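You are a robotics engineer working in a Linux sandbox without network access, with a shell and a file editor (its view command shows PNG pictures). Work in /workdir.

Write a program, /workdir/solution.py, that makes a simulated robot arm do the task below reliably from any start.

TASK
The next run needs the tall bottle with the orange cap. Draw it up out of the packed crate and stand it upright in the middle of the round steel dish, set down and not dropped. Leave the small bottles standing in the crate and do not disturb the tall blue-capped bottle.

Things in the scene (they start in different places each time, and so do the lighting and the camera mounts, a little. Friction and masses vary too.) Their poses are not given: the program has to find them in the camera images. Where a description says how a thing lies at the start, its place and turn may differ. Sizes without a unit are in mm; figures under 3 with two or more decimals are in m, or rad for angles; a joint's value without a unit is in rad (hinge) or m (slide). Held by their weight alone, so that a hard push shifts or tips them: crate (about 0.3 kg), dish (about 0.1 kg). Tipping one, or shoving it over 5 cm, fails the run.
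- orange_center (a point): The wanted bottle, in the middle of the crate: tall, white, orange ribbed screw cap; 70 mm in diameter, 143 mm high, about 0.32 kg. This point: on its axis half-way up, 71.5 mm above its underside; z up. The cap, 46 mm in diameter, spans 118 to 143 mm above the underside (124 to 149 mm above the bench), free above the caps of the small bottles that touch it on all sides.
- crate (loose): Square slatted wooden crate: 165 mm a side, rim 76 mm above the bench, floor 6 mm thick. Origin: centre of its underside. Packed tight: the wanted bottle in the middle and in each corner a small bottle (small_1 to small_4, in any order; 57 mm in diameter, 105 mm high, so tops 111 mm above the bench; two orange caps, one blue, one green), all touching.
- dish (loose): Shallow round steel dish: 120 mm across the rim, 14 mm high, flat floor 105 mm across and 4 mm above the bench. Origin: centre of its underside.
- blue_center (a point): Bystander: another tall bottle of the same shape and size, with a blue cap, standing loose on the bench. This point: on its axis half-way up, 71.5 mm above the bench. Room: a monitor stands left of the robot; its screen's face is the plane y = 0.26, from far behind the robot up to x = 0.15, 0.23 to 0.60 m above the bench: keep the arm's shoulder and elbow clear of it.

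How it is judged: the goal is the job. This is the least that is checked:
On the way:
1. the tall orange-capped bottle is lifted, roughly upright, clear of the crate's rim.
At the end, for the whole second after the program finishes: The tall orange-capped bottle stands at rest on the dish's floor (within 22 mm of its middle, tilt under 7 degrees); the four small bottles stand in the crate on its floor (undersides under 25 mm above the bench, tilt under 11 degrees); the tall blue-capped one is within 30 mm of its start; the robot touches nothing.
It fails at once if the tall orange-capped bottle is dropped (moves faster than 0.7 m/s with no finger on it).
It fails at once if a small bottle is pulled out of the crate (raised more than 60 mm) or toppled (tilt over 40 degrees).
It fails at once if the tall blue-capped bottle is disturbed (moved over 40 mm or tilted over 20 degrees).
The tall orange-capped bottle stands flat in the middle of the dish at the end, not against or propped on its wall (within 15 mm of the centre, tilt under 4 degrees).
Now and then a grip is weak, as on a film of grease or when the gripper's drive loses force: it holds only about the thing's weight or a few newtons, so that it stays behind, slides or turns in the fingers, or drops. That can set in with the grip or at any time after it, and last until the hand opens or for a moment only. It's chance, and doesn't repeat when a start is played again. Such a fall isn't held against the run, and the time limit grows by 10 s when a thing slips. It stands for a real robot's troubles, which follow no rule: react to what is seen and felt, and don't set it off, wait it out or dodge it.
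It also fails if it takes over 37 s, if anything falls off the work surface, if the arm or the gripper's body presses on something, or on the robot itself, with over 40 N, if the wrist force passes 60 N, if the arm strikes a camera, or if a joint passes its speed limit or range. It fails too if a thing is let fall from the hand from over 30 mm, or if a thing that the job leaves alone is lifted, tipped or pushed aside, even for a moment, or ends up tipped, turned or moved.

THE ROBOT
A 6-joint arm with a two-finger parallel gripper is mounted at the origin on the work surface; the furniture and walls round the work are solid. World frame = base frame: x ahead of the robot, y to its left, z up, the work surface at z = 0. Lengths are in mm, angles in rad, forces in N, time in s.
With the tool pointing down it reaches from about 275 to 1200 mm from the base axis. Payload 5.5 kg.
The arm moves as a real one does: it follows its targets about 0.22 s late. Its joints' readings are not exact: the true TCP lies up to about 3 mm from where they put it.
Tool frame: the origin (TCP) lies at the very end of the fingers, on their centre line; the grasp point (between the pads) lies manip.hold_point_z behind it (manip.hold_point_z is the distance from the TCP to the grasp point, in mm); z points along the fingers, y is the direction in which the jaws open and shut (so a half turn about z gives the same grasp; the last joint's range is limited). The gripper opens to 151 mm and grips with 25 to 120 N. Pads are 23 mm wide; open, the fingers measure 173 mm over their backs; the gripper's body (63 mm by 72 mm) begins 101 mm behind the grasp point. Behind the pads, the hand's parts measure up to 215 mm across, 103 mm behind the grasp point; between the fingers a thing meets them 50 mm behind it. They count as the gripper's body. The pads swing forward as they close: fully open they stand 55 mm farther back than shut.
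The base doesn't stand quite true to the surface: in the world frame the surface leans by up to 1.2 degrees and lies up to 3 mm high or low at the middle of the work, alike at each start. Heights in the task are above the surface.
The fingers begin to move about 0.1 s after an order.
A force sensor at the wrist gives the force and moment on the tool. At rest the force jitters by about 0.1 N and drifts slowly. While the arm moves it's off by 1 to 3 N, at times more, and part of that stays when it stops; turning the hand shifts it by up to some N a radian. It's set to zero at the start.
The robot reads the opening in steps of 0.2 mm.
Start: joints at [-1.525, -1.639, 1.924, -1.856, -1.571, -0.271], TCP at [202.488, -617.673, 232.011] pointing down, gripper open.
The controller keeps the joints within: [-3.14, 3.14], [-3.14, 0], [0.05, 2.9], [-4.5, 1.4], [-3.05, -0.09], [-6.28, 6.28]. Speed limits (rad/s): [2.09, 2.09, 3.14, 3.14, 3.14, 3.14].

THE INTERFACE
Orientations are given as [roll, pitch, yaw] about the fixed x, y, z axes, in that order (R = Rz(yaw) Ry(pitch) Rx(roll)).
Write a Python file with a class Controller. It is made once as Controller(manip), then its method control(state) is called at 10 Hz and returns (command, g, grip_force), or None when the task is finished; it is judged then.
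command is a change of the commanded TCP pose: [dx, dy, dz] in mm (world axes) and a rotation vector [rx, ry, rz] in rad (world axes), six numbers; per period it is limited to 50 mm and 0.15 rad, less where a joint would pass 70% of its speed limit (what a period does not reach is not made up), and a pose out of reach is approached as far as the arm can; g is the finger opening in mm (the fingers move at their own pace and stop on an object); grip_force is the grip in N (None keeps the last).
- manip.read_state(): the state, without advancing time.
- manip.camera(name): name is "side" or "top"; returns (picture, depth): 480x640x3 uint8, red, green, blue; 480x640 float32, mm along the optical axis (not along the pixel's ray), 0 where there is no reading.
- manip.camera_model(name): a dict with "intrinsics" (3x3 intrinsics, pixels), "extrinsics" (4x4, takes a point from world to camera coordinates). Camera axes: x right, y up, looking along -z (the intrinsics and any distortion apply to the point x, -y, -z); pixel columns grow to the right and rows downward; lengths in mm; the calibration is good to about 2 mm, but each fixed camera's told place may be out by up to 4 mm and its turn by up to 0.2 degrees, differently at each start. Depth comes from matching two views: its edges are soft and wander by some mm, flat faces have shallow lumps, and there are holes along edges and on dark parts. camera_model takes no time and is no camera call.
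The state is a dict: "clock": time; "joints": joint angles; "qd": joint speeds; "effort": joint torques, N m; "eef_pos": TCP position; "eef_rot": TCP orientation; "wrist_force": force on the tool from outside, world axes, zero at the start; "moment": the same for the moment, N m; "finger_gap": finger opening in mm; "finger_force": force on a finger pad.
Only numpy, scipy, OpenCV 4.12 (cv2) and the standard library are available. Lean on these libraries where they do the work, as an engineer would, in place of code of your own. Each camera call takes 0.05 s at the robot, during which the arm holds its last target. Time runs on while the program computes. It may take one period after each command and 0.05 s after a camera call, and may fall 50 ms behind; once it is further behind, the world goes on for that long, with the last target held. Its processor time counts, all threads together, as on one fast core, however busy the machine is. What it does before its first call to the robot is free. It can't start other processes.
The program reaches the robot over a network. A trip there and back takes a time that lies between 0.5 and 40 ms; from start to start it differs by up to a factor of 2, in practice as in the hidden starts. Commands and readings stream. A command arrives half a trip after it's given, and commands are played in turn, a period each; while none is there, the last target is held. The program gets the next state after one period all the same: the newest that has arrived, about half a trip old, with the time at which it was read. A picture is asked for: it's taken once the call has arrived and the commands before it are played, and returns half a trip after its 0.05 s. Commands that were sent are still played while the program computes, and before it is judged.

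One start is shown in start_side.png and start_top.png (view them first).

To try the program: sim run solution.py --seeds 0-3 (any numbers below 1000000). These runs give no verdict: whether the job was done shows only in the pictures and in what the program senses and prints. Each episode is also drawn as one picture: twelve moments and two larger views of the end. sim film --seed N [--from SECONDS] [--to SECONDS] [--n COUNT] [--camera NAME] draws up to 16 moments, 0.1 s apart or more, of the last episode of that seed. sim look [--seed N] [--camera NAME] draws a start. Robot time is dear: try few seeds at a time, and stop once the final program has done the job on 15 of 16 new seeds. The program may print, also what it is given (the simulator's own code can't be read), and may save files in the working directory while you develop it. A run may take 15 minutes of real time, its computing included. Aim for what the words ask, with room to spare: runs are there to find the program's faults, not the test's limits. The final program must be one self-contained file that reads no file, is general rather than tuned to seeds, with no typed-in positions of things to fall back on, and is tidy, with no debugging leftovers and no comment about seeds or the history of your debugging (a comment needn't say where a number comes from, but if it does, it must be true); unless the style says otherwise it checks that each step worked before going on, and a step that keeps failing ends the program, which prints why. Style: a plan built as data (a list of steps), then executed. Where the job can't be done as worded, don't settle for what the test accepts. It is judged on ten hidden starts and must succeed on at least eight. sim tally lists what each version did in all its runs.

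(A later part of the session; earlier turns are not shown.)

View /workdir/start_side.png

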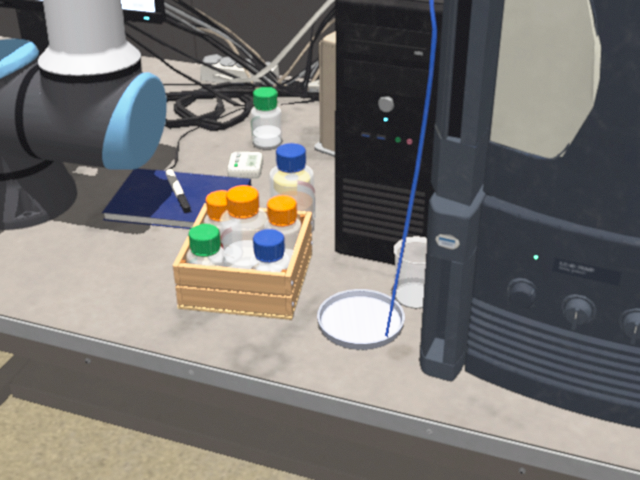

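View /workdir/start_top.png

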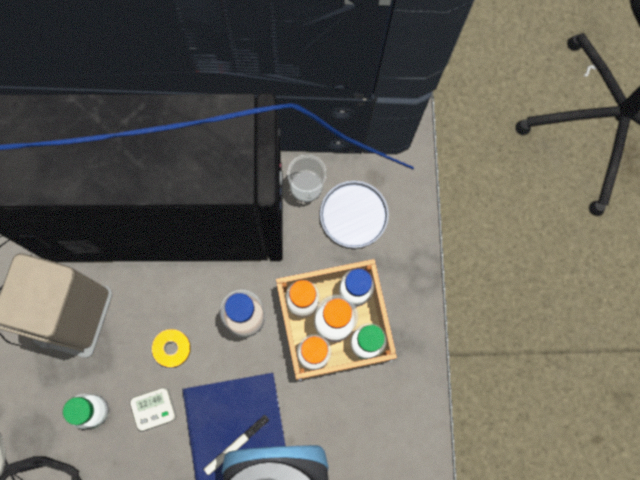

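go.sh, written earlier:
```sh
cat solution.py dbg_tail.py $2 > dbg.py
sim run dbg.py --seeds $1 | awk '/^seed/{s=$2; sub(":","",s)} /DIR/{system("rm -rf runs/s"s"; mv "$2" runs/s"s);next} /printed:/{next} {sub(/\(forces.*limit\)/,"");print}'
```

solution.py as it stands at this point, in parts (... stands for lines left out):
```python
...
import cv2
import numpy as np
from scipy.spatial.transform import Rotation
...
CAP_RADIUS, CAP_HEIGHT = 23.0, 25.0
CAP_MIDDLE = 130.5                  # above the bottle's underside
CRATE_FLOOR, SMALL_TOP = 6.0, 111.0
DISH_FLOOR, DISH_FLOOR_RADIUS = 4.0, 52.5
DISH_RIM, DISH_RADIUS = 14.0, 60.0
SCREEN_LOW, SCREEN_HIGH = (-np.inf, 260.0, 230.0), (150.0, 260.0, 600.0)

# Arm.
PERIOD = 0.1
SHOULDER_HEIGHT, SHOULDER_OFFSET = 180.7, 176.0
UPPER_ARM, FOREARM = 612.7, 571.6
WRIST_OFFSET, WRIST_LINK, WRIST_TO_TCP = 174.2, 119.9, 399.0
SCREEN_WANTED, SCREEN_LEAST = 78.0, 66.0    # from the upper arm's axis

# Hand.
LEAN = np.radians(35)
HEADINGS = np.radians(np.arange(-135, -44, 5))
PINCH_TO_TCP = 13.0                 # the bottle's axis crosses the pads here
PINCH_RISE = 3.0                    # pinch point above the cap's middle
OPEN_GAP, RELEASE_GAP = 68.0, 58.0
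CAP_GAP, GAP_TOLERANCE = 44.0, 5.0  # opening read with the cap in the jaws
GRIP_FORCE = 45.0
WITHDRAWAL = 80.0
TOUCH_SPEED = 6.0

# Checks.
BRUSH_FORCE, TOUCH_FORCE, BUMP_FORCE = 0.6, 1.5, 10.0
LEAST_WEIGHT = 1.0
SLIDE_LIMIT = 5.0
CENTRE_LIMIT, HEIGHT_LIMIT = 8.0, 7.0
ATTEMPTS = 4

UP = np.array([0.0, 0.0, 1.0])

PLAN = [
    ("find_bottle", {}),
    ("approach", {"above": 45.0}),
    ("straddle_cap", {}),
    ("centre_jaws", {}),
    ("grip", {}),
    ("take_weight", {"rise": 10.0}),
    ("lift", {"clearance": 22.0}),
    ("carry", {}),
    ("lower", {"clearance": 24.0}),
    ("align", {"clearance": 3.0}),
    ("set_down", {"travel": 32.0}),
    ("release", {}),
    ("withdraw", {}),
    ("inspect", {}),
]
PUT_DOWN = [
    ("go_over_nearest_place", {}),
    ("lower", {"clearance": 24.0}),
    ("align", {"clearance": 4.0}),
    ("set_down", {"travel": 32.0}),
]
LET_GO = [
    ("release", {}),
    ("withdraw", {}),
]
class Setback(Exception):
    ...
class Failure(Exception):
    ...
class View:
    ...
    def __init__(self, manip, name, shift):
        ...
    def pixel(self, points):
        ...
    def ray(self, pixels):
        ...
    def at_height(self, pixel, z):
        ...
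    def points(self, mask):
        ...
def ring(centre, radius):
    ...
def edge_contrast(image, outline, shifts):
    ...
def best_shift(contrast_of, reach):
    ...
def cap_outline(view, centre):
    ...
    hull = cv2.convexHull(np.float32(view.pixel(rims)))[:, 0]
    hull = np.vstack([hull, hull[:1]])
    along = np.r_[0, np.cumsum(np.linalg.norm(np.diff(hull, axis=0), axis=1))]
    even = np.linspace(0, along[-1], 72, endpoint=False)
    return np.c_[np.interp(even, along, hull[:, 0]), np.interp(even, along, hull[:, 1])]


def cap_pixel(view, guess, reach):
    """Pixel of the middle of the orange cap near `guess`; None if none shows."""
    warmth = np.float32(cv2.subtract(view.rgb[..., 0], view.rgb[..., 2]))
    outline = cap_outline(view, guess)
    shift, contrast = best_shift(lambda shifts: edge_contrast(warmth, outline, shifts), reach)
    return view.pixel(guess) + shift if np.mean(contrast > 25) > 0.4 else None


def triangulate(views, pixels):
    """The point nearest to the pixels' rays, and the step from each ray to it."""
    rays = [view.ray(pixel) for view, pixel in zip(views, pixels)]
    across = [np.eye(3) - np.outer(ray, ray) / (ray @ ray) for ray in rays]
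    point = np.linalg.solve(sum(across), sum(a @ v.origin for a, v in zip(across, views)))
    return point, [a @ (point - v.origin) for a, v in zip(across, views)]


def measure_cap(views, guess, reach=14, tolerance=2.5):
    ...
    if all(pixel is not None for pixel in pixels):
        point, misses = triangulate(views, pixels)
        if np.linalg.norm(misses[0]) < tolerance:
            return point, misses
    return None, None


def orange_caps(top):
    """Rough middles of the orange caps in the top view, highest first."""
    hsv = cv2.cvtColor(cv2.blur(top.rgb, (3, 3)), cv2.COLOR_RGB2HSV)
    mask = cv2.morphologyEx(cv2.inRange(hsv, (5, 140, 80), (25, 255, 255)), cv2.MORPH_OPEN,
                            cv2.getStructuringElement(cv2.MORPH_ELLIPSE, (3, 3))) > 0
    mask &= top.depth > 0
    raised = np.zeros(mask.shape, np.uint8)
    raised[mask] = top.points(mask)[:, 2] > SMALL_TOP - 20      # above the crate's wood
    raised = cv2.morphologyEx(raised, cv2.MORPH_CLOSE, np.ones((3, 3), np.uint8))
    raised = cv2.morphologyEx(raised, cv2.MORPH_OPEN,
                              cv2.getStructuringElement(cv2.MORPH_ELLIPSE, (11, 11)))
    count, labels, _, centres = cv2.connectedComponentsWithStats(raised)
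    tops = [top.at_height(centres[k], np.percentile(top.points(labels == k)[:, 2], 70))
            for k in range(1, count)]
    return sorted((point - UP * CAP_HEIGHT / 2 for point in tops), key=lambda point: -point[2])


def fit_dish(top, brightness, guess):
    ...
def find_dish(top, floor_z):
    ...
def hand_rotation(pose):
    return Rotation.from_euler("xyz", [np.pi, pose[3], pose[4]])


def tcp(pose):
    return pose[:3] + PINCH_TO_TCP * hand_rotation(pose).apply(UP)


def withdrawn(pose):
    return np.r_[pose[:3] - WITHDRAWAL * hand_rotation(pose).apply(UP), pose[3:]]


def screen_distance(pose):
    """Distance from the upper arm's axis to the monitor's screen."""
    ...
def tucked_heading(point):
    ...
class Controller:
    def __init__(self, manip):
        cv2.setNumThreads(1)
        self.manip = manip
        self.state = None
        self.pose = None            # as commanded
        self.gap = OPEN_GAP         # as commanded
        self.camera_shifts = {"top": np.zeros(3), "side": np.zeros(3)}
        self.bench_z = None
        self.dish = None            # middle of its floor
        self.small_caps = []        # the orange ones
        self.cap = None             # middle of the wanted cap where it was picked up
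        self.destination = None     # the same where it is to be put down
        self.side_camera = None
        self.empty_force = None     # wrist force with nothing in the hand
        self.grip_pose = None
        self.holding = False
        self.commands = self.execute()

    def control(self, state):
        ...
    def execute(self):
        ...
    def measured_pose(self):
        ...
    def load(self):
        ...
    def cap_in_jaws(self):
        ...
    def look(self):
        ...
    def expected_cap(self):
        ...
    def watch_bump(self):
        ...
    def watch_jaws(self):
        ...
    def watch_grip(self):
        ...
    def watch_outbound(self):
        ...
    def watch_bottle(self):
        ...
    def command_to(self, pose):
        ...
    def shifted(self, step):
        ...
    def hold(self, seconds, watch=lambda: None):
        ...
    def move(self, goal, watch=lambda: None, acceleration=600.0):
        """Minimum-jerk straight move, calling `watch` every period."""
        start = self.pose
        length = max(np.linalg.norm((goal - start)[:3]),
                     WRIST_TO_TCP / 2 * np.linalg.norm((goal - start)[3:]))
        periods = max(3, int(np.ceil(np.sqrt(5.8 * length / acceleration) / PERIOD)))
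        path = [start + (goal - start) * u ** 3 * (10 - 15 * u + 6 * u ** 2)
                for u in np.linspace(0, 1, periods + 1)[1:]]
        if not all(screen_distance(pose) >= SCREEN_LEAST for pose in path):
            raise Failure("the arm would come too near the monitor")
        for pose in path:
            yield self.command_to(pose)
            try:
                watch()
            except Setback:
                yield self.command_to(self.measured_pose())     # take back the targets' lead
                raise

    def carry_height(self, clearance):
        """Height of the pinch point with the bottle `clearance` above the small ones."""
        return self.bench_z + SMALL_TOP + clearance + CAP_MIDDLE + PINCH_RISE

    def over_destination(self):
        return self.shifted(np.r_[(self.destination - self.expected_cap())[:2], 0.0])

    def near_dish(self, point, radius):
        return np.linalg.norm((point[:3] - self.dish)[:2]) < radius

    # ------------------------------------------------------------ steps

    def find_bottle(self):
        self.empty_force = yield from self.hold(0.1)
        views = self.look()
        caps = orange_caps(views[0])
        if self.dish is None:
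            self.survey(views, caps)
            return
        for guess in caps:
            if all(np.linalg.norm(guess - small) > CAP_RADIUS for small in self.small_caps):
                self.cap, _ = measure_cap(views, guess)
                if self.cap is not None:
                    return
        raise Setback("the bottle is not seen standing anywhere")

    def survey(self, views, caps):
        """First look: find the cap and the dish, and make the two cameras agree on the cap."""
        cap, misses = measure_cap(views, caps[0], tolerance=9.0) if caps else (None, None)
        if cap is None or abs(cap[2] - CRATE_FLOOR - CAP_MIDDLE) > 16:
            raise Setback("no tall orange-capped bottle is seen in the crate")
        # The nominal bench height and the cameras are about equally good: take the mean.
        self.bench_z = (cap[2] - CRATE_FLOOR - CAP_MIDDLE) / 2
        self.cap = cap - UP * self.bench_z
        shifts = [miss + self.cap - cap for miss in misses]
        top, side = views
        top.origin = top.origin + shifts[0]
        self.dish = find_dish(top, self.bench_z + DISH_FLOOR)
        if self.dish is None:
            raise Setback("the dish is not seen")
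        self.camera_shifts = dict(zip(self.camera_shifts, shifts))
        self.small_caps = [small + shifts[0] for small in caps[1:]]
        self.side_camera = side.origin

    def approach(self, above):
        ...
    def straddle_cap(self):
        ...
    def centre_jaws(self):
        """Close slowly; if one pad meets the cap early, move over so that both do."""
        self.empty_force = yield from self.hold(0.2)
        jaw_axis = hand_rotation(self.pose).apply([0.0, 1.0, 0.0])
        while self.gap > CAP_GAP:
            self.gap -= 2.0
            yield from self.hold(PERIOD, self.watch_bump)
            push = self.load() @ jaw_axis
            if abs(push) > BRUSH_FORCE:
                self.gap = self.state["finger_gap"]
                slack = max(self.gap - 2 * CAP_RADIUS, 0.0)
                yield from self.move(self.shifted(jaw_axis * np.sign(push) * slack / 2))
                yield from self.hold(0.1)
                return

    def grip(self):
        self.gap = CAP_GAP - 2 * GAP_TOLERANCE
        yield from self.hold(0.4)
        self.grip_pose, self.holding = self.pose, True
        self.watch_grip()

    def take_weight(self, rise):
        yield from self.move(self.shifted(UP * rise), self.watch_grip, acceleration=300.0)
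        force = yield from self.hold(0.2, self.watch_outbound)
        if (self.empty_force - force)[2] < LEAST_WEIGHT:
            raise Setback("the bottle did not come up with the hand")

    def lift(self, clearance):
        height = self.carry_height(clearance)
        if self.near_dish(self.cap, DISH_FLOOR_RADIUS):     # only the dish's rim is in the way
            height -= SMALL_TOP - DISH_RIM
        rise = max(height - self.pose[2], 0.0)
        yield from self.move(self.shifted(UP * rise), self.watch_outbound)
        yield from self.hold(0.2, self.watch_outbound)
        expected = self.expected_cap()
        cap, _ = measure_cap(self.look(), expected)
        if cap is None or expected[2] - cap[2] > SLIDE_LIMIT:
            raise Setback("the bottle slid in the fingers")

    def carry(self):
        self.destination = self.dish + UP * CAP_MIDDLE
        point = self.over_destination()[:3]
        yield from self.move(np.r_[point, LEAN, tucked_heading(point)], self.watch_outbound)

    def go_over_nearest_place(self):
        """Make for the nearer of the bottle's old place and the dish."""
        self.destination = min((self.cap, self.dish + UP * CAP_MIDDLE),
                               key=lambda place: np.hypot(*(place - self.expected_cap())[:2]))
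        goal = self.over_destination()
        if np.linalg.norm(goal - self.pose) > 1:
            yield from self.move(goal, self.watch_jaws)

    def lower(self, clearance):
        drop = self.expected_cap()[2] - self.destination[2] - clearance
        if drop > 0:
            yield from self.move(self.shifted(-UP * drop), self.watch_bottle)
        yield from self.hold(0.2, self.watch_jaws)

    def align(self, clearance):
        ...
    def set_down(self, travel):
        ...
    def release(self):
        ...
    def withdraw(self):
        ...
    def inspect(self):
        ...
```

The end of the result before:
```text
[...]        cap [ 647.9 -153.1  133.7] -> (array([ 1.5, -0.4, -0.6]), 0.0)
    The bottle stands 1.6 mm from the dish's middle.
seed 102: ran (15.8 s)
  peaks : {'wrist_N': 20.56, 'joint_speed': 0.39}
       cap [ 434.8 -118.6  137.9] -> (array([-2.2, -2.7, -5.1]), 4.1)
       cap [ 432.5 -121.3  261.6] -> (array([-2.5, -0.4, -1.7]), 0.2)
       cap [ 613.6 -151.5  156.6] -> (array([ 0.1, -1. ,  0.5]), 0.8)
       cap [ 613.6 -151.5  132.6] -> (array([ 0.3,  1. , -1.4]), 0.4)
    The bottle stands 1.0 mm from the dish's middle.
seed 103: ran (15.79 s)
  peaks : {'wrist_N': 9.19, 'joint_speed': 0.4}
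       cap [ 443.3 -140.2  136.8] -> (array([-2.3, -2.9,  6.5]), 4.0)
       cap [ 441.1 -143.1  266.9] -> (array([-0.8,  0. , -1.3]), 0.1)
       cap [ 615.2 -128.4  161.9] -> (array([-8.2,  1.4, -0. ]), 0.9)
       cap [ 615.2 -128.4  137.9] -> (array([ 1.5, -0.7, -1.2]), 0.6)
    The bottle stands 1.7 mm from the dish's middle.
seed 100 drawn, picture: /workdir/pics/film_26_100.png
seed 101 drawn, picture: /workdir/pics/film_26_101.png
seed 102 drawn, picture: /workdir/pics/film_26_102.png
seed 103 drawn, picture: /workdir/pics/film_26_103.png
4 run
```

```bash
cd /workdir; for s in 100 102 103; do echo $s; awk '($1>4.9 && $1<6.7)||($2=="set_down"&&$12>0)' runs/s$s/log | cut -d' ' -f1-12,17-; done; echo 101; awk '($1>5.7 && $1<8.6)' runs/s101/log | cut -d' ' -f1-12,17-
cat > show.py <<'E'
import sys,glob,pickle,cv2,numpy as np
rows=[]
for s in sys.argv[1:]:
    r=[]
    for c,sl in(('side',np.s_[70:380,130:440]),('top',np.s_[110:420,240:480])):
        for f in sorted(glob.glob(f'runs/s{s}/*_{c}.pkl'))[-3:]:
            r.append(cv2.resize(pickle.load(open(f,'rb'))[0][0][sl][...,::-1],None,fx=1.2,fy=1.2))
    rows.append(np.hstack(r))
cv2.imwrite('o.png',np.vstack(rows))
E
python3 show.py 100 101 102 103
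```

View /workdir/o.png

```text
100
4.92 centre_jaws p 466.5 -159.6 140.5 h -63 F 0.2 0.3 0.1 g 52.0 56.1 f 0.1
5.03 centre_jaws p 466.5 -159.6 140.6 h -63 F 0.7 0.5 -0.1 g 54.0 54.0 f 0.4
5.12 centre_jaws p 466.6 -159.6 140.6 h -63 F 0.9 0.5 0.4 g 54.0 52.0 f 0.6
5.22 centre_jaws p 466.8 -159.5 140.5 h -63 F -0.3 0.0 0.1 g 54.0 54.0 f 0.0
5.33 centre_jaws p 467.7 -159.0 140.5 h -63 F -0.2 0.0 -0.1 g 54.0 54.0 f 0.0
5.42 grip p 468.7 -158.5 140.5 h -63 F -0.2 0.0 -0.2 g 34.0 54.0 f 0.0
5.53 grip p 469.4 -158.1 140.6 h -63 F -0.1 0.1 -0.1 g 34.0 54.0 f 0.0
5.62 grip p 469.9 -158.1 140.8 h -63 F -1.4 -3.1 6.1 g 34.0 43.6 f 45.8
5.72 grip p 470.0 -158.1 140.9 h -63 F -1.5 -2.1 8.4 g 34.0 43.6 f 46.1
5.83 take_weight p 470.1 -158.1 140.9 h -63 F -1.8 -2.2 8.6 g 34.0 43.6 f 46.1
5.92 take_weight p 470.1 -158.1 140.9 h -63 F -1.8 -2.2 8.0 g 34.0 43.6 f 46.2
6.03 take_weight p 470.0 -158.0 141.0 h -63 F -0.2 -0.9 0.0 g 34.0 43.6 f 46.1
6.12 take_weight p 469.9 -157.8 141.7 h -63 F 0.0 -0.4 -4.3 g 34.0 43.6 f 46.6
6.22 take_weight p 469.9 -157.7 143.8 h -63 F 0.2 0.1 -4.3 g 34.0 43.6 f 46.6
6.33 take_weight p 469.9 -157.8 146.4 h -63 F -0.0 0.1 -3.8 g 34.0 43.6 f 46.6
6.42 take_weight p 470.0 -157.8 148.4 h -63 F -0.1 -0.1 -3.9 g 34.0 43.6 f 46.6
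6.53 lift p 470.0 -157.8 149.5 h -63 F -0.0 -0.1 -3.9 g 34.0 43.6 f 46.6
6.62 lift p 469.9 -157.8 150.0 h -63 F 0.2 -0.1 -4.0 g 34.0 43.6 f 46.6
12.68 set_down p 653.1 -167.3 137.9 h -135 F -0.6 1.6 4.4 g 34.0 43.6 f 47.3
12.78 set_down p 653.3 -167.4 137.7 h -135 F -0.8 1.8 8.4 g 34.0 43.6 f 47.7
12.88 set_down p 653.3 -167.4 137.8 h -135 F -0.6 1.5 5.8 g 34.0 43.6 f 47.5
102
4.92 centre_jaws p 432.5 -121.3 137.6 h -61 F 0.1 0.0 0.2 g 54.0 58.0 f 0.0
5.03 centre_jaws p 432.5 -121.3 137.6 h -61 F 0.1 0.0 0.1 g 52.0 56.1 f 0.0
5.12 centre_jaws p 432.5 -121.3 137.6 h -61 F 0.2 -0.1 0.2 g 50.0 54.0 f 0.0
5.22 centre_jaws p 432.5 -121.4 137.7 h -61 F 0.2 -0.2 0.7 g 48.0 52.0 f 0.4
5.33 centre_jaws p 432.6 -121.4 137.8 h -61 F -0.9 -0.7 4.7 g 50.1 50.1 f 2.3
5.42 centre_jaws p 432.6 -121.5 138.0 h -61 F -1.1 -0.7 9.1 g 50.1 48.2 f 4.4
5.53 centre_jaws p 432.5 -121.5 137.9 h -61 F 1.4 0.8 4.5 g 50.1 50.1 f 2.2
5.62 centre_jaws p 432.1 -121.7 137.9 h -61 F 1.7 0.6 5.2 g 50.1 50.1 f 2.5
5.72 grip p 431.7 -122.0 137.9 h -61 F 2.4 1.1 6.0 g 34.0 50.1 f 2.8
5.83 grip p 431.3 -122.2 137.9 h -61 F 1.9 1.1 5.3 g 34.0 50.1 f 2.6
5.92 grip p 431.7 -122.4 138.5 h -61 F 4.3 2.5 18.0 g 34.0 44.0 f 58.5
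6.03 grip p 431.6 -122.4 138.5 h -61 F 4.8 2.6 18.3 g 34.0 44.0 f 58.6
6.12 take_weight p 431.6 -122.4 138.5 h -61 F 5.2 2.8 18.3 g 34.0 44.0 f 58.7
6.22 take_weight p 431.6 -122.4 138.5 h -61 F 5.3 2.9 17.6 g 34.0 44.0 f 58.6
6.33 take_weight p 431.4 -122.4 138.6 h -61 F 3.6 1.5 10.0 g 34.0 44.0 f 58.5
6.42 take_weight p 430.9 -122.4 139.1 h -61 F 0.3 -0.0 -3.3 g 34.0 43.8 f 59.0
6.53 take_weight p 430.7 -122.3 141.0 h -61 F 0.8 -0.4 -2.8 g 34.0 43.8 f 59.0
6.62 take_weight p 430.7 -122.3 143.6 h -61 F 0.6 0.2 -2.3 g 34.0 43.8 f 59.0
12.68 set_down p 611.8 -151.5 135.5 h -130 F -0.7 1.6 6.8 g 34.0 43.8 f 60.6
12.78 set_down p 612.1 -151.6 135.3 h -130 F -1.4 1.9 11.8 g 34.0 43.8 f 61.5
12.88 set_down p 612.1 -151.6 135.4 h -130 F -1.1 1.4 8.2 g 34.0 43.8 f 60.9
103
4.92 centre_jaws p 441.1 -143.1 142.9 h -61 F -0.0 0.1 -0.2 g 52.0 56.1 f 0.0
5.03 centre_jaws p 441.1 -143.1 142.9 h -61 F -0.1 0.1 -0.1 g 50.0 54.0 f 0.0
5.12 centre_jaws p 441.1 -143.1 142.9 h -61 F -0.0 -0.0 -0.1 g 48.0 52.0 f 0.0
5.22 centre_jaws p 441.1 -143.1 142.9 h -61 F -0.0 0.1 -0.2 g 46.0 49.9 f 0.0
5.33 centre_jaws p 441.2 -143.1 142.9 h -61 F 1.0 0.4 0.7 g 48.0 48.0 f 0.5
5.42 centre_jaws p 441.2 -143.1 142.9 h -61 F 1.1 0.4 0.6 g 48.0 46.1 f 0.6
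5.53 centre_jaws p 441.1 -143.0 142.9 h -61 F 0.0 -0.0 -0.1 g 48.0 48.0 f 0.0
5.62 centre_jaws p 441.4 -142.9 142.9 h -61 F 0.1 -0.1 -0.2 g 48.0 48.0 f 0.0
5.72 grip p 441.6 -142.8 142.9 h -61 F -0.1 0.2 -0.1 g 34.0 48.0 f 0.0
5.83 grip p 441.8 -142.7 142.9 h -61 F -0.0 -0.0 -0.2 g 34.0 48.0 f 0.0
5.92 grip p 442.0 -142.9 143.2 h -61 F -1.1 -1.4 7.7 g 34.0 43.8 f 45.8
6.03 grip p 442.0 -142.9 143.2 h -61 F -1.4 -1.8 7.7 g 34.0 43.8 f 45.8
6.12 take_weight p 442.0 -142.9 143.2 h -61 F -1.6 -1.6 7.6 g 34.0 43.8 f 45.9
6.22 take_weight p 442.0 -142.9 143.2 h -61 F -1.4 -1.8 6.9 g 34.0 43.8 f 45.9
6.33 take_weight p 442.0 -142.8 143.3 h -61 F 0.0 -0.7 -1.1 g 34.0 43.8 f 46.1
6.42 take_weight p 441.8 -142.5 144.1 h -61 F 0.2 0.0 -4.2 g 34.0 43.8 f 46.5
6.53 take_weight p 441.9 -142.5 146.2 h -61 F 0.3 -0.0 -3.8 g 34.0 43.8 f 46.5
6.62 take_weight p 441.9 -142.6 148.8 h -61 F 0.0 -0.4 -3.8 g 34.0 43.8 f 46.5
12.68 set_down p 624.3 -129.2 140.5 h -125 F -0.5 1.2 4.6 g 34.0 43.8 f 47.2
12.78 set_down p 624.6 -129.3 140.4 h -125 F -1.0 1.8 9.2 g 34.0 43.8 f 47.6
12.88 set_down p 624.6 -129.3 140.4 h -125 F -0.9 1.3 6.4 g 34.0 43.8 f 47.4
101
5.72 grip p 452.4 -160.5 138.7 h -61 F -0.1 0.1 0.4 g 34.0 48.0 f 0.0
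5.83 grip p 452.6 -160.4 138.7 h -61 F -0.2 0.1 0.2 g 34.0 48.0 f 0.0
5.92 grip p 452.8 -160.6 139.0 h -61 F 0.3 -0.5 7.1 g 34.0 43.8 f 45.7
6.03 grip p 452.9 -160.6 139.0 h -61 F 0.2 -0.6 7.5 g 34.0 43.8 f 45.7
6.12 take_weight p 452.9 -160.5 138.9 h -61 F 0.6 -0.8 5.2 g 34.0 43.8 f 46.5
6.22 take_weight p 452.8 -160.4 138.8 h -61 F 0.5 -0.1 1.5 g 34.0 44.9 f 20.3
6.33 lower p 452.7 -160.4 138.9 h -61 F 0.1 0.1 -1.2 g 34.0 44.9 f 20.1
6.42 lower p 452.7 -160.4 138.9 h -61 F 0.2 -0.1 -0.6 g 34.0 44.9 f 19.9
6.53 set_down p 452.8 -160.4 138.9 h -61 F -0.0 -0.2 0.2 g 34.0 44.9 f 20.0
6.75 set_down p 452.8 -160.4 138.8 h -61 F 0.2 0.0 1.3 g 34.0 44.9 f 20.0
6.85 set_down p 452.9 -160.5 138.7 h -61 F 0.5 0.1 2.6 g 34.0 44.9 f 19.9
6.95 set_down p 452.9 -160.5 138.4 h -61 F 0.7 -0.2 3.5 g 34.0 44.9 f 20.2
7.05 set_down p 452.9 -160.5 138.4 h -61 F 0.5 0.1 0.8 g 34.0 44.9 f 19.8
7.15 release p 452.8 -160.4 138.5 h -61 F -0.0 -0.2 -0.6 g 58.0 44.9 f 19.5
7.25 release p 452.8 -160.4 138.5 h -61 F -0.1 -0.0 -0.8 g 58.0 44.9 f 19.2
7.35 withdraw p 452.8 -160.4 138.6 h -61 F -0.4 0.1 0.3 g 58.0 57.2 f 0.0
7.45 withdraw p 452.8 -160.4 138.7 h -61 F -0.3 0.1 0.1 g 58.0 58.0 f 0.0
7.55 withdraw p 452.8 -160.6 139.0 h -61 F -0.6 0.2 -0.1 g 58.0 58.0 f 0.0
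7.65 withdraw p 453.4 -161.7 140.7 h -61 F -0.7 0.2 -0.5 g 58.0 58.0 f 0.0
7.75 withdraw p 455.0 -164.4 145.3 h -61 F -0.5 0.6 -0.8 g 58.0 58.0 f 0.0
7.85 withdraw p 457.7 -169.3 153.1 h -61 F -0.6 0.8 -0.7 g 58.0 58.0 f 0.0
7.95 withdraw p 461.3 -175.8 163.7 h -61 F -1.7 0.3 -0.1 g 58.0 58.0 f 0.0
8.05 withdraw p 465.4 -183.1 175.4 h -61 F -0.5 0.5 -0.1 g 58.0 58.0 f 0.0
8.15 withdraw p 469.1 -189.8 186.2 h -61 F -0.3 -0.2 0.9 g 58.0 58.0 f 0.0
8.25 withdraw p 471.9 -194.9 194.6 h -61 F 0.5 -0.2 0.7 g 58.0 58.0 f 0.0
8.35 withdraw p 473.6 -198.0 199.7 h -61 F 0.6 -0.1 0.5 g 58.0 58.0 f 0.0
8.45 find_bottle p 474.3 -199.5 202.2 h -61 F 0.2 -0.1 0.3 g 58.0 58.0 f 0.0
8.55 approach p 474.7 -200.1 203.4 h -61 F -0.0 -0.1 0.3 g 68.0 58.0 f 0.0
```

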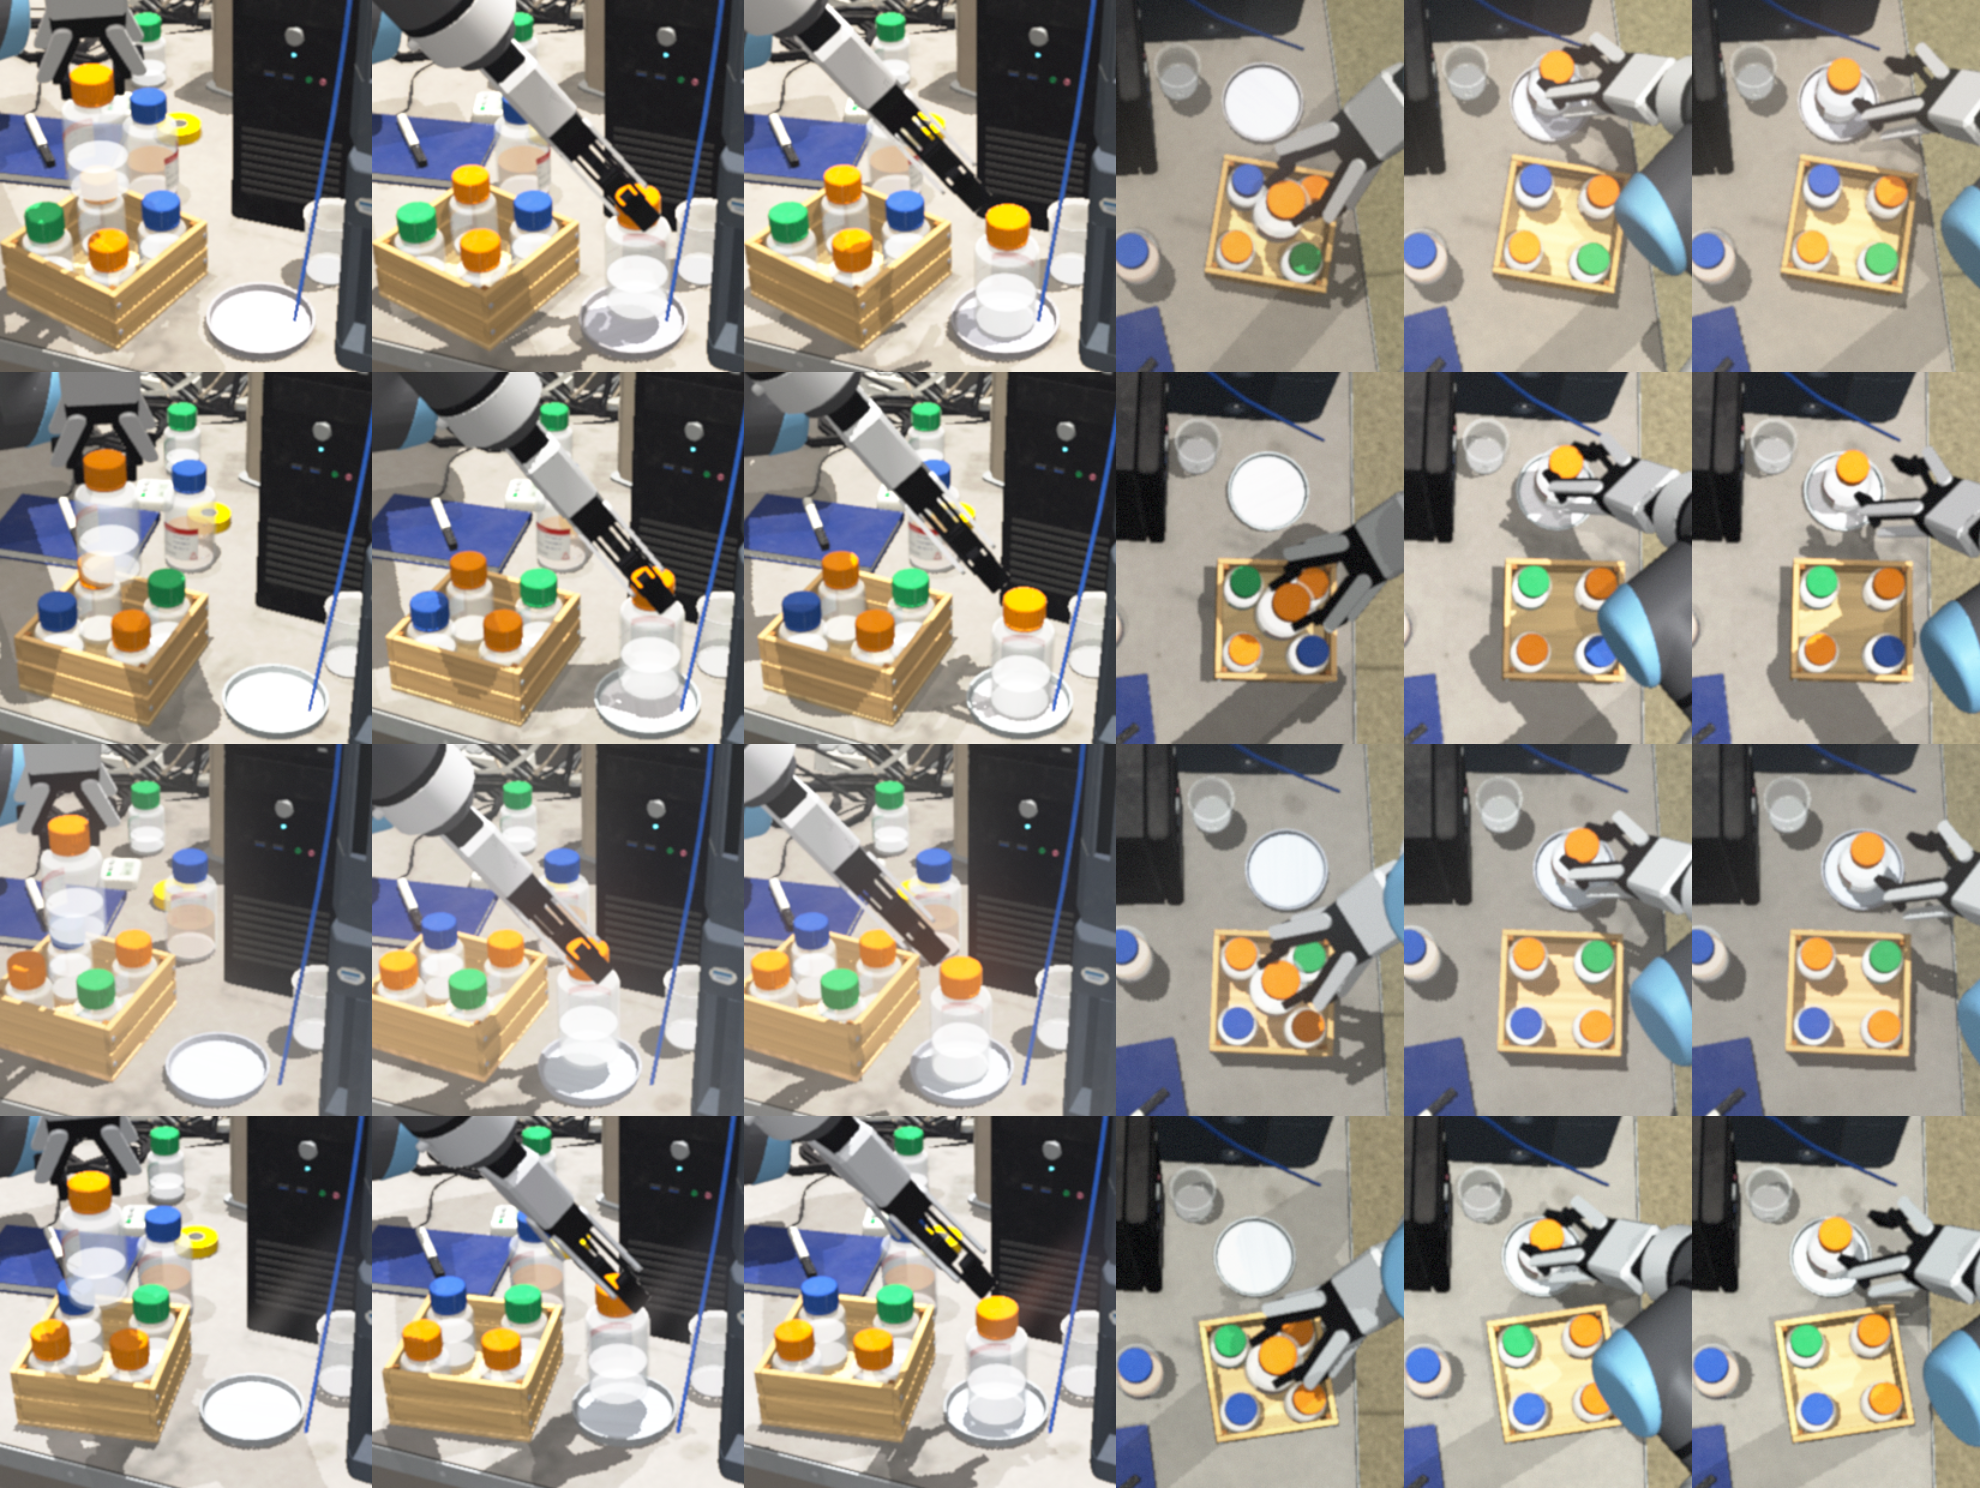

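```bash
cd /workdir; python3 - <<'E'
s=open('solution.py').read()
def R(a,b):
    global s
    assert s.count(a)==1,a
    s=s.replace(a,b)
def B(a,b,new):
    global s
    i=s.index(a);j=s.index(b,i);s=s[:i]+new+s[j:]
R("PINCH_RISE = 3.0","PINCH_RISE = 4.5");R("SLIDE_LIMIT = 5.0","SLIDE_LIMIT = 6.0")
B("def triangulate","def orange_caps",'''def triangulate(views, pixels, height=None):
    """The point nearest to the pixels' rays (and to `height`), and each ray's step to it."""
    rays = [view.ray(pixel) for view, pixel in zip(views, pixels)]
    terms = [(np.eye(3) - np.outer(ray, ray) / (ray @ ray), view.origin)
             for ray, view in zip(rays, views)]
    if height is not None:
        terms.append((np.outer(UP, UP), UP * height))
    point = np.linalg.solve(sum(across for across, _ in terms),
                            sum(across @ anchor for across, anchor in terms))
    return point, [across @ (point - anchor) for across, anchor in terms[:len(views)]]


def measure_cap(views, guess, height=None, tolerance=3.0):
    """triangulate() for the cap near `guess`; (None, None) unless the views agree on it."""
    pixels = [cap_pixel(view, guess, reach=14) for view in views]
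    if all(pixel is not None for pixel in pixels):
        point, misses = triangulate(views, pixels, height)
        if np.linalg.norm(misses, axis=1).max() < tolerance:
            return point, misses
    return None, None


''')
B("        cap, misses = measure_cap(views, caps[0]","        top, side = views",'''        height = CRATE_FLOOR + CAP_MIDDLE
        if not caps or abs(caps[0][2] - height) > 20:
            raise Setback("no tall orange-capped bottle is seen in the crate")
        self.cap, shifts = measure_cap(views, caps[0], height, tolerance=12.0)
        if self.cap is None:
            raise Setback("the cameras do not agree on the cap")
        self.bench_z = self.cap[2] - height
''')
R('''def withdrawn(pose):''','''def extent(change):
    """Size of a change of pose: how far the pinch point or the hand's middle travels."""
    return max(np.linalg.norm(change[:3]), WRIST_TO_TCP / 2 * np.linalg.norm(change[3:]))


def withdrawn(pose):''')
B("        length = max(np","        path = [",'''        seconds = np.sqrt(5.8 * extent(goal - start) / acceleration)
        periods = max(3, int(np.ceil(seconds / PERIOD)))
''')
R('''                yield self.command_to(self.measured_pose())     # take back the targets' lead
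''','''                lead = self.pose - self.measured_pose()
                yield self.command_to(self.pose - lead * BRAKE_STEP / max(extent(lead), BRAKE_STEP))
''')
R('''PERIOD = 0.1
''','''PERIOD = 0.1
BRAKE_STEP = 15.0                   # most of the targets' lead taken back at a sudden stop
''')
B('''        """Close slowly;''',"    def grip(self)",'''        """Close slowly, giving way to what the fingers meet.

        A push from below is the bottle's shoulder: rise off it. A push from the
        side is one pad meeting the cap early: move over so that both do.
        """
        self.empty_force = yield from self.hold(0.2)
        jaw_axis = hand_rotation(self.pose).apply([0.0, 1.0, 0.0])
        while self.gap > CAP_GAP:
            self.gap -= 2.0
            yield from self.hold(PERIOD, self.watch_bump)
            sideways, upward = self.load() @ jaw_axis, self.load()[2]
            if upward > max(TOUCH_FORCE, 2 * abs(sideways)):
                if self.pose[2] > self.cap[2] + CAP_HEIGHT / 2:
                    raise Setback("the fingers do not get round the cap")
                self.gap = self.state["finger_gap"]
                yield from self.move(self.shifted(UP * 3.0))
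                yield from self.hold(0.2)
            elif abs(sideways) > BRUSH_FORCE:
                self.gap = self.state["finger_gap"]
                slack = max(self.gap - 2 * CAP_RADIUS, 0.0)
                yield from self.move(self.shifted(jaw_axis * np.sign(sideways) * slack / 2))
                yield from self.hold(0.1)
                return

''')
R('''        yield from self.hold(0.2, self.watch_outbound)
        expected''','''        yield from self.hold(0.3, self.watch_outbound)
        expected''')
B("    def carry(self):","    def lower(",'''    def carry(self):
        self.destination = self.dish + UP * CAP_MIDDLE
        yield from self.move(self.over_dish(), self.watch_outbound)

    def go_over_nearest_place(self):
        """Make for the nearer of the bottle's old place and the dish."""
        places = [(self.cap, np.r_[self.grip_pose[:2], self.pose[2], self.grip_pose[3:]]),
                  (self.dish + UP * CAP_MIDDLE, self.over_dish())]
        self.destination, goal = min(places, key=lambda place: extent(place[1] - self.pose))
        if extent(goal - self.pose) > 1:
            yield from self.move(goal, self.watch_jaws)

''')
B("    def over_destination","    def near_dish",'''    def over_dish(self):
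        """The pose that holds the bottle over the dish at its present height."""
        point = np.r_[(self.dish + self.grip_pose[:3] - self.cap)[:2], self.pose[2]]
        return np.r_[point, LEAN, tucked_heading(point)]

''')
open('solution.py','w').write(s)
E
cat > inj1.py <<'E'

_C2=Controller
class Controller(_C2):
    done=0
    def watch_outbound(s):
        if not s.done and np.linalg.norm((s.pose-s.grip_pose)[:2])>55: s.done=1; raise Setback('INJECTED mid-carry stop')
        super().watch_outbound()
E
cat > inj2.py <<'E'

_C2=Controller
class Controller(_C2):
    done=0
    def align(s,clearance):
        d=s.destination
        if not s.done: s.done=1; s.destination=d+[-26,-5,11]
        yield from super().align(clearance)
        s.destination=d
E
bash go.sh 102 inj1.py; bash go.sh 103 inj2.py; python3 show.py 102 103
```

View /workdir/o.png

```text
seed 102: stopped at 0.23 s: the program stopped with an error, or used up its computing time (0.23 s)
  peaks : {'wrist_N': 0.13, 'joint_speed': 0.0}
    Traceback (most recent call last):
      File "/workdir/dbg.py", line 594, in control
        r=super().control(st);g=s.commands.gi_yieldfrom
      File "/workdir/dbg.py", line 306, in control
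        command = next(self.commands, None)
      File "/workdir/dbg.py", line 315, in execute
        yield from getattr(self, name)(**arguments)
      File "/workdir/dbg.py", line 426, in find_bottle
        self.survey(views, caps)
        ~~~~~~~~~~~^^^^^^^^^^^^^
      File "/workdir/dbg.py", line 440, in survey
        self.cap, shifts = measure_cap(views, caps[0], height, tolerance=12.0)
                           ~~~~~~~~~~~^^^^^^^^^^^^^^^^^^^^^^^^^^^^^^^^^^^^^^^^
    TypeError: measure_cap() takes 2 positional arguments but 3 were given
1 run
seed 103: stopped at 0.23 s: the program stopped with an error, or used up its computing time (0.23 s)
  peaks : {'wrist_N': 0.13, 'joint_speed': 0.0}
    Traceback (most recent call last):
      File "/workdir/dbg.py", line 594, in control
        r=super().control(st);g=s.commands.gi_yieldfrom
      File "/workdir/dbg.py", line 306, in control
        command = next(self.commands, None)
      File "/workdir/dbg.py", line 315, in execute
        yield from getattr(self, name)(**arguments)
      File "/workdir/dbg.py", line 426, in find_bottle
        self.survey(views, caps)
        ~~~~~~~~~~~^^^^^^^^^^^^^
      File "/workdir/dbg.py", line 440, in survey
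        self.cap, shifts = measure_cap(views, caps[0], height, tolerance=12.0)
                           ~~~~~~~~~~~^^^^^^^^^^^^^^^^^^^^^^^^^^^^^^^^^^^^^^^^
    TypeError: measure_cap() takes 2 positional arguments but 3 were given
1 run
```

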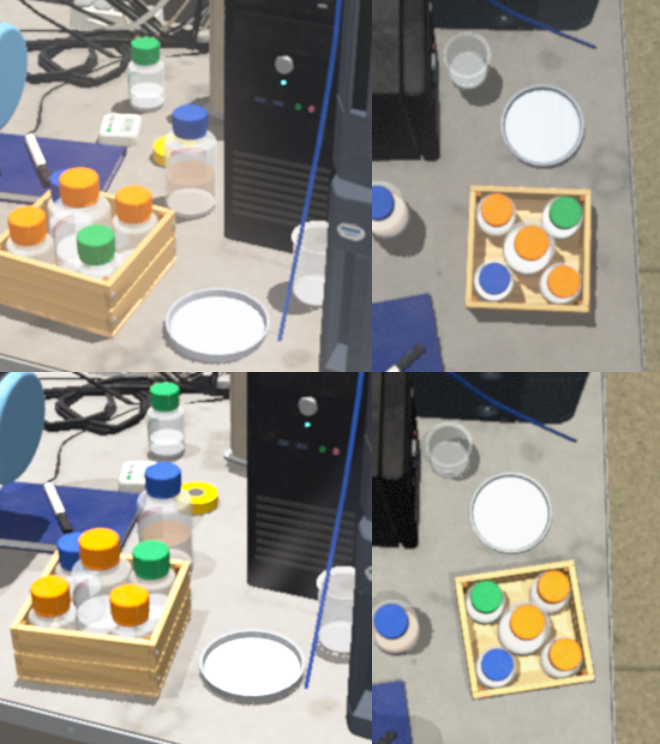

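```bash
cd /workdir; sed -i 's/guess,\*\*k)/guess,*a,**k)/g' dbg_tail.py; bash go.sh 102 inj1.py; bash go.sh 103 inj2.py; python3 show.py 102 103
```

View /workdir/o.png

```text
seed 102: ran (28.97 s)
  peaks : {'wrist_N': 17.22, 'joint_speed': 0.39}
       cap [ 434.8 -118.6  137.9] -> (array([-2. , -3.3, -2.8]), 4.2)
       cap [ 432.8 -121.9  262.1] -> (array([-0.4,  0. , -0.4]), 0.1)
    9.3 s, carry: INJECTED mid-carry stop; trying again.
       cap [ 432.8 -121.9  159.1] -> (array([-0.5,  0. ,  0.9]), 0.1)
       cap [ 432.2 -121.6  136.5] -> (array([ 1.2, -1.1, -1.4]), 0.1)
       cap [ 433.4 -122.7  262.1] -> (array([-0.7,  0.3, -0.6]), 0.1)
       cap [ 613.9 -152.5  157.1] -> (array([ 2.4, -0.2,  1.2]), 0.9)
       cap [ 613.9 -152.5  133.1] -> (array([ 0.9,  0.4, -1.6]), 0.2)
    The bottle stands 1.0 mm from the dish's middle.
seed 102 drawn, picture: /workdir/pics/film_29_102.png
1 run
seed 103: ran (27.66 s)
  peaks : {'wrist_N': 8.54, 'joint_speed': 0.4}
       cap [ 443.3 -140.2  136.8] -> (array([-2.7, -1.9,  2.3]), 4.4)
       cap [ 440.6 -142.   266.1] -> (array([-0.8,  0.3, -0.3]), 0.0)
       cap [ 615.2 -127.2  161.1] -> (array([-9.4,  1.5, -0.1]), 1.0)
       cap [ 615.2 -127.2  137.1] -> (array([-17.7,  -3.4,  -2.3]), 0.9)
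    14.6 s, inspect: the bottle does not stand in the middle of the dish; trying again.
       cap [ 591.9 -128.9  134.2] -> (array([ 5.6, -2. ,  0.7]), 0.6)
       cap [ 597.6 -130.8  169.1] -> (array([-0.1,  1.2, -0.1]), 0.1)
       cap [ 615.2 -127.2  161.1] -> (array([-0.3,  1.4,  1.8]), 0.1)
       cap [ 615.2 -127.2  137.1] -> (array([-0.6,  0.6, -1.6]), 0.7)
    The bottle stands 0.8 mm from the dish's middle.
seed 103 drawn, picture: /workdir/pics/film_30_103.png
1 run
```

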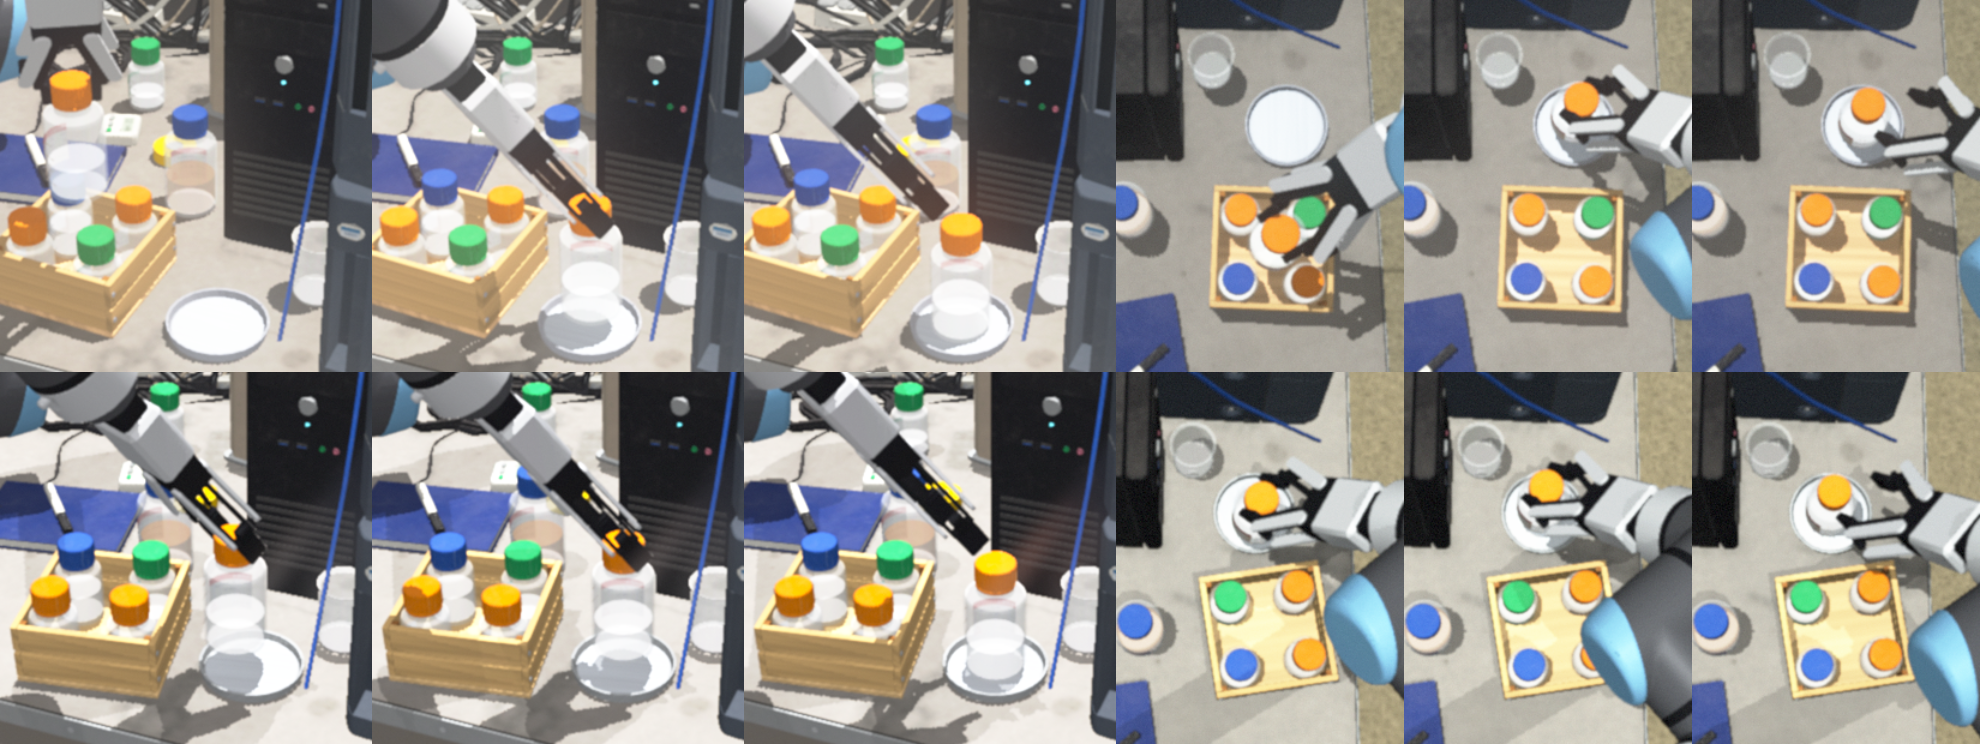

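```bash
cd /workdir; python3 - <<'E'
s=open('solution.py').read()
def R(a,b):
    global s
    assert s.count(a)==1,a
    s=s.replace(a,b)
def B(a,b,new):
    global s
    i=s.index(a);j=s.index(b,i);s=s[:i]+new+s[j:]
B("def cap_pixel","    warmth =",'''def cap_pixel(view, guess, share):
    """Pixel of the middle of the orange cap near `guess`, if `share` of its outline shows."""
''')
R("outline, shifts), reach)","outline, shifts), 14)");R("> 0.4 else","> share else")
R("height=None, tolerance=3.0","height=None, tolerance=3.0, share=0.4");R("guess, reach=14)","guess, share)")
R("        self.small_caps = []        # the orange ones\n","")
R("        self.small_caps = [small + shifts[0] for small in caps[1:]]\n","")
B("        for guess in caps:",'        raise Setback("the bottle is not seen','''        dish = find_dish(views[0], self.dish[2])    # a falling bottle may have moved it
        if dish is not None and self.near_dish(dish, DISH_RADIUS):
            self.dish = dish
        for guess in caps:
            cap, _ = measure_cap(views, guess, share=0.6)
            if cap is not None and cap[2] > self.bench_z + CAP_MIDDLE - CAP_HEIGHT / 2:
                self.cap = cap
                return
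''')
open('solution.py','w').write(s)
E
cat > ev.py <<'E'
# first-vs-last picture comparison
import sys,glob,pickle
from solution import *
np.set_printoptions(precision=1,suppress=True)
class M:
    def __init__(s,f):s.d=pickle.load(open(f,'rb'))
    def camera(s,n):return s.d[0]
    def camera_model(s,n):return s.d[1]
for s in sys.argv[1:]:
    f=sorted(glob.glob(f'runs/s{s}/*_top.pkl'));a,b=[View(M(x),'top',0) for x in(f[0],f[-1])]
    d0,d1=find_dish(a,5),find_dish(b,5)
    def blobs(v):
        h=cv2.cvtColor(v.rgb,cv2.COLOR_RGB2HSV);o=[]
        for lo,hi in((55,85),(100,125)):
            m=cv2.morphologyEx(cv2.inRange(h,(lo,100,40),(hi,255,255)),cv2.MORPH_OPEN,np.ones((9,9),np.uint8))
            n,l,st,c=cv2.connectedComponentsWithStats(m);o+=[c[k] for k in range(1,n) if 400<st[k,4]<1000 and c[k][0]>180 and c[k][1]<410]
        return np.array(o+[cap_pixel(v,c,0) for c in orange_caps(v)[1:]])
    A,B=blobs(a),blobs(b)
    print(s,'dish moved',None if d1 is None else (d1-d0)[:2],'other caps moved',np.linalg.norm(A[:,None]-B,axis=2).min(1)*1.6)
E
python3 ev.py 0 4 10 12 100 101 102 103; bash go.sh 2000-2003;python3 ev.py 2000 2001 2002 2003
```

```text
0 dish moved None other caps moved [0.1 0.4 0.1 1.2 0.2]
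4 dish moved None other caps moved [0.  0.3 0.3 0.1 0.5]
10 dish moved None other caps moved [0.6 0.3 0.  0.9 0.7]
12 dish moved [-85.4 -80.3] other caps moved [0.4 0.1 0.5 0.6 1.7]
100 dish moved None other caps moved [1.  0.4 0.1 0.1 1. ]
101 dish moved None other caps moved [0.1 0.1 0.7 0.6 1.9]
102 dish moved None other caps moved [0.4 0.1 0.1 0.3 0.2]
103 dish moved None other caps moved [0.  0.  0.2 0.4 0.3]
seed 2000: ran (16.0 s)
  peaks : {'wrist_N': 10.14, 'joint_speed': 0.47}
       cap [ 442.4 -168.4  142. ] -> (array([-1.7, -3.2, -5. ]), 3.8)
       cap [ 440.7 -171.7  264. ] -> (array([-0.3,  1. , -2.3]), 1.2)
       cap [ 667.2 -171.7  159. ] -> (array([-1.1,  0.8,  0.2]), 1.0)
       cap [ 667.2 -171.7  135. ] -> (array([ 1.7, -0. , -1.9]), 1.2)
    The bottle stands 1.7 mm from the dish's middle.
seed 2001: ran (16.3 s)
  peaks : {'wrist_N': 9.26, 'joint_speed': 0.43}
       cap [ 460.1 -123.3  137.9] -> (array([ 2.7, -0.5, -0.9]), 0.7)
       cap [ 462.8 -123.8  264. ] -> (array([-0.3,  1.2, -1. ]), 0.2)
       cap [ 656.9 -176.6  159. ] -> (array([-4.3,  2.3, -0. ]), 0.1)
       cap [ 656.9 -176.6  135. ] -> (array([ 1.7, -0.4, -2.4]), 0.3)
    The bottle stands 1.7 mm from the dish's middle.
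seed 2002: ran (15.97 s)
  peaks : {'wrist_N': 8.43, 'joint_speed': 0.44}
       cap [ 467.  -148.9  136.4] -> (array([ 0.6, -2.1,  0.8]), 3.3)
       cap [ 467.6 -151.   264.3] -> (array([-1.5,  1. , -1.9]), 0.0)
       cap [ 641.5 -156.   159.3] -> (array([-4.7,  1.9, -0. ]), 0.3)
       cap [ 641.5 -156.   135.3] -> (array([ 2.6, -1.2, -1.4]), 0.2)
    The bottle stands 2.9 mm from the dish's middle.
seed 2003: ran (15.77 s)
  peaks : {'wrist_N': 11.55, 'joint_speed': 0.43}
       cap [ 461.1 -139.7  134.9] -> (array([ 2. , -0.6,  1.5]), 0.4)
       cap [ 463.1 -140.3  263.4] -> (array([-1.3,  0.8, -1.2]), 0.3)
       cap [ 647.5 -172.1  158.4] -> (array([ 1.4, -0.2,  1.3]), 1.0)
       cap [ 647.5 -172.1  134.4] -> (array([ 0.7,  0.3, -1.6]), 0.3)
    The bottle stands 0.8 mm from the dish's middle.
seed 2000 drawn, picture: /workdir/pics/film_34_2000.png
seed 2001 drawn, picture: /workdir/pics/film_34_2001.png
seed 2002 drawn, picture: /workdir/pics/film_34_2002.png
seed 2003 drawn, picture: /workdir/pics/film_34_2003.png
4 run
2000 dish moved None other caps moved [0.  0.  0.  1.5 1.3]
2001 dish moved None other caps moved [0.4 0.  0.1 0.4 0.3]
2002 dish moved None other caps moved [0.  0.  0.9 0.2 0.6]
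2003 dish moved None other caps moved [0.4 0.6 0.  0.8 0.2]
```

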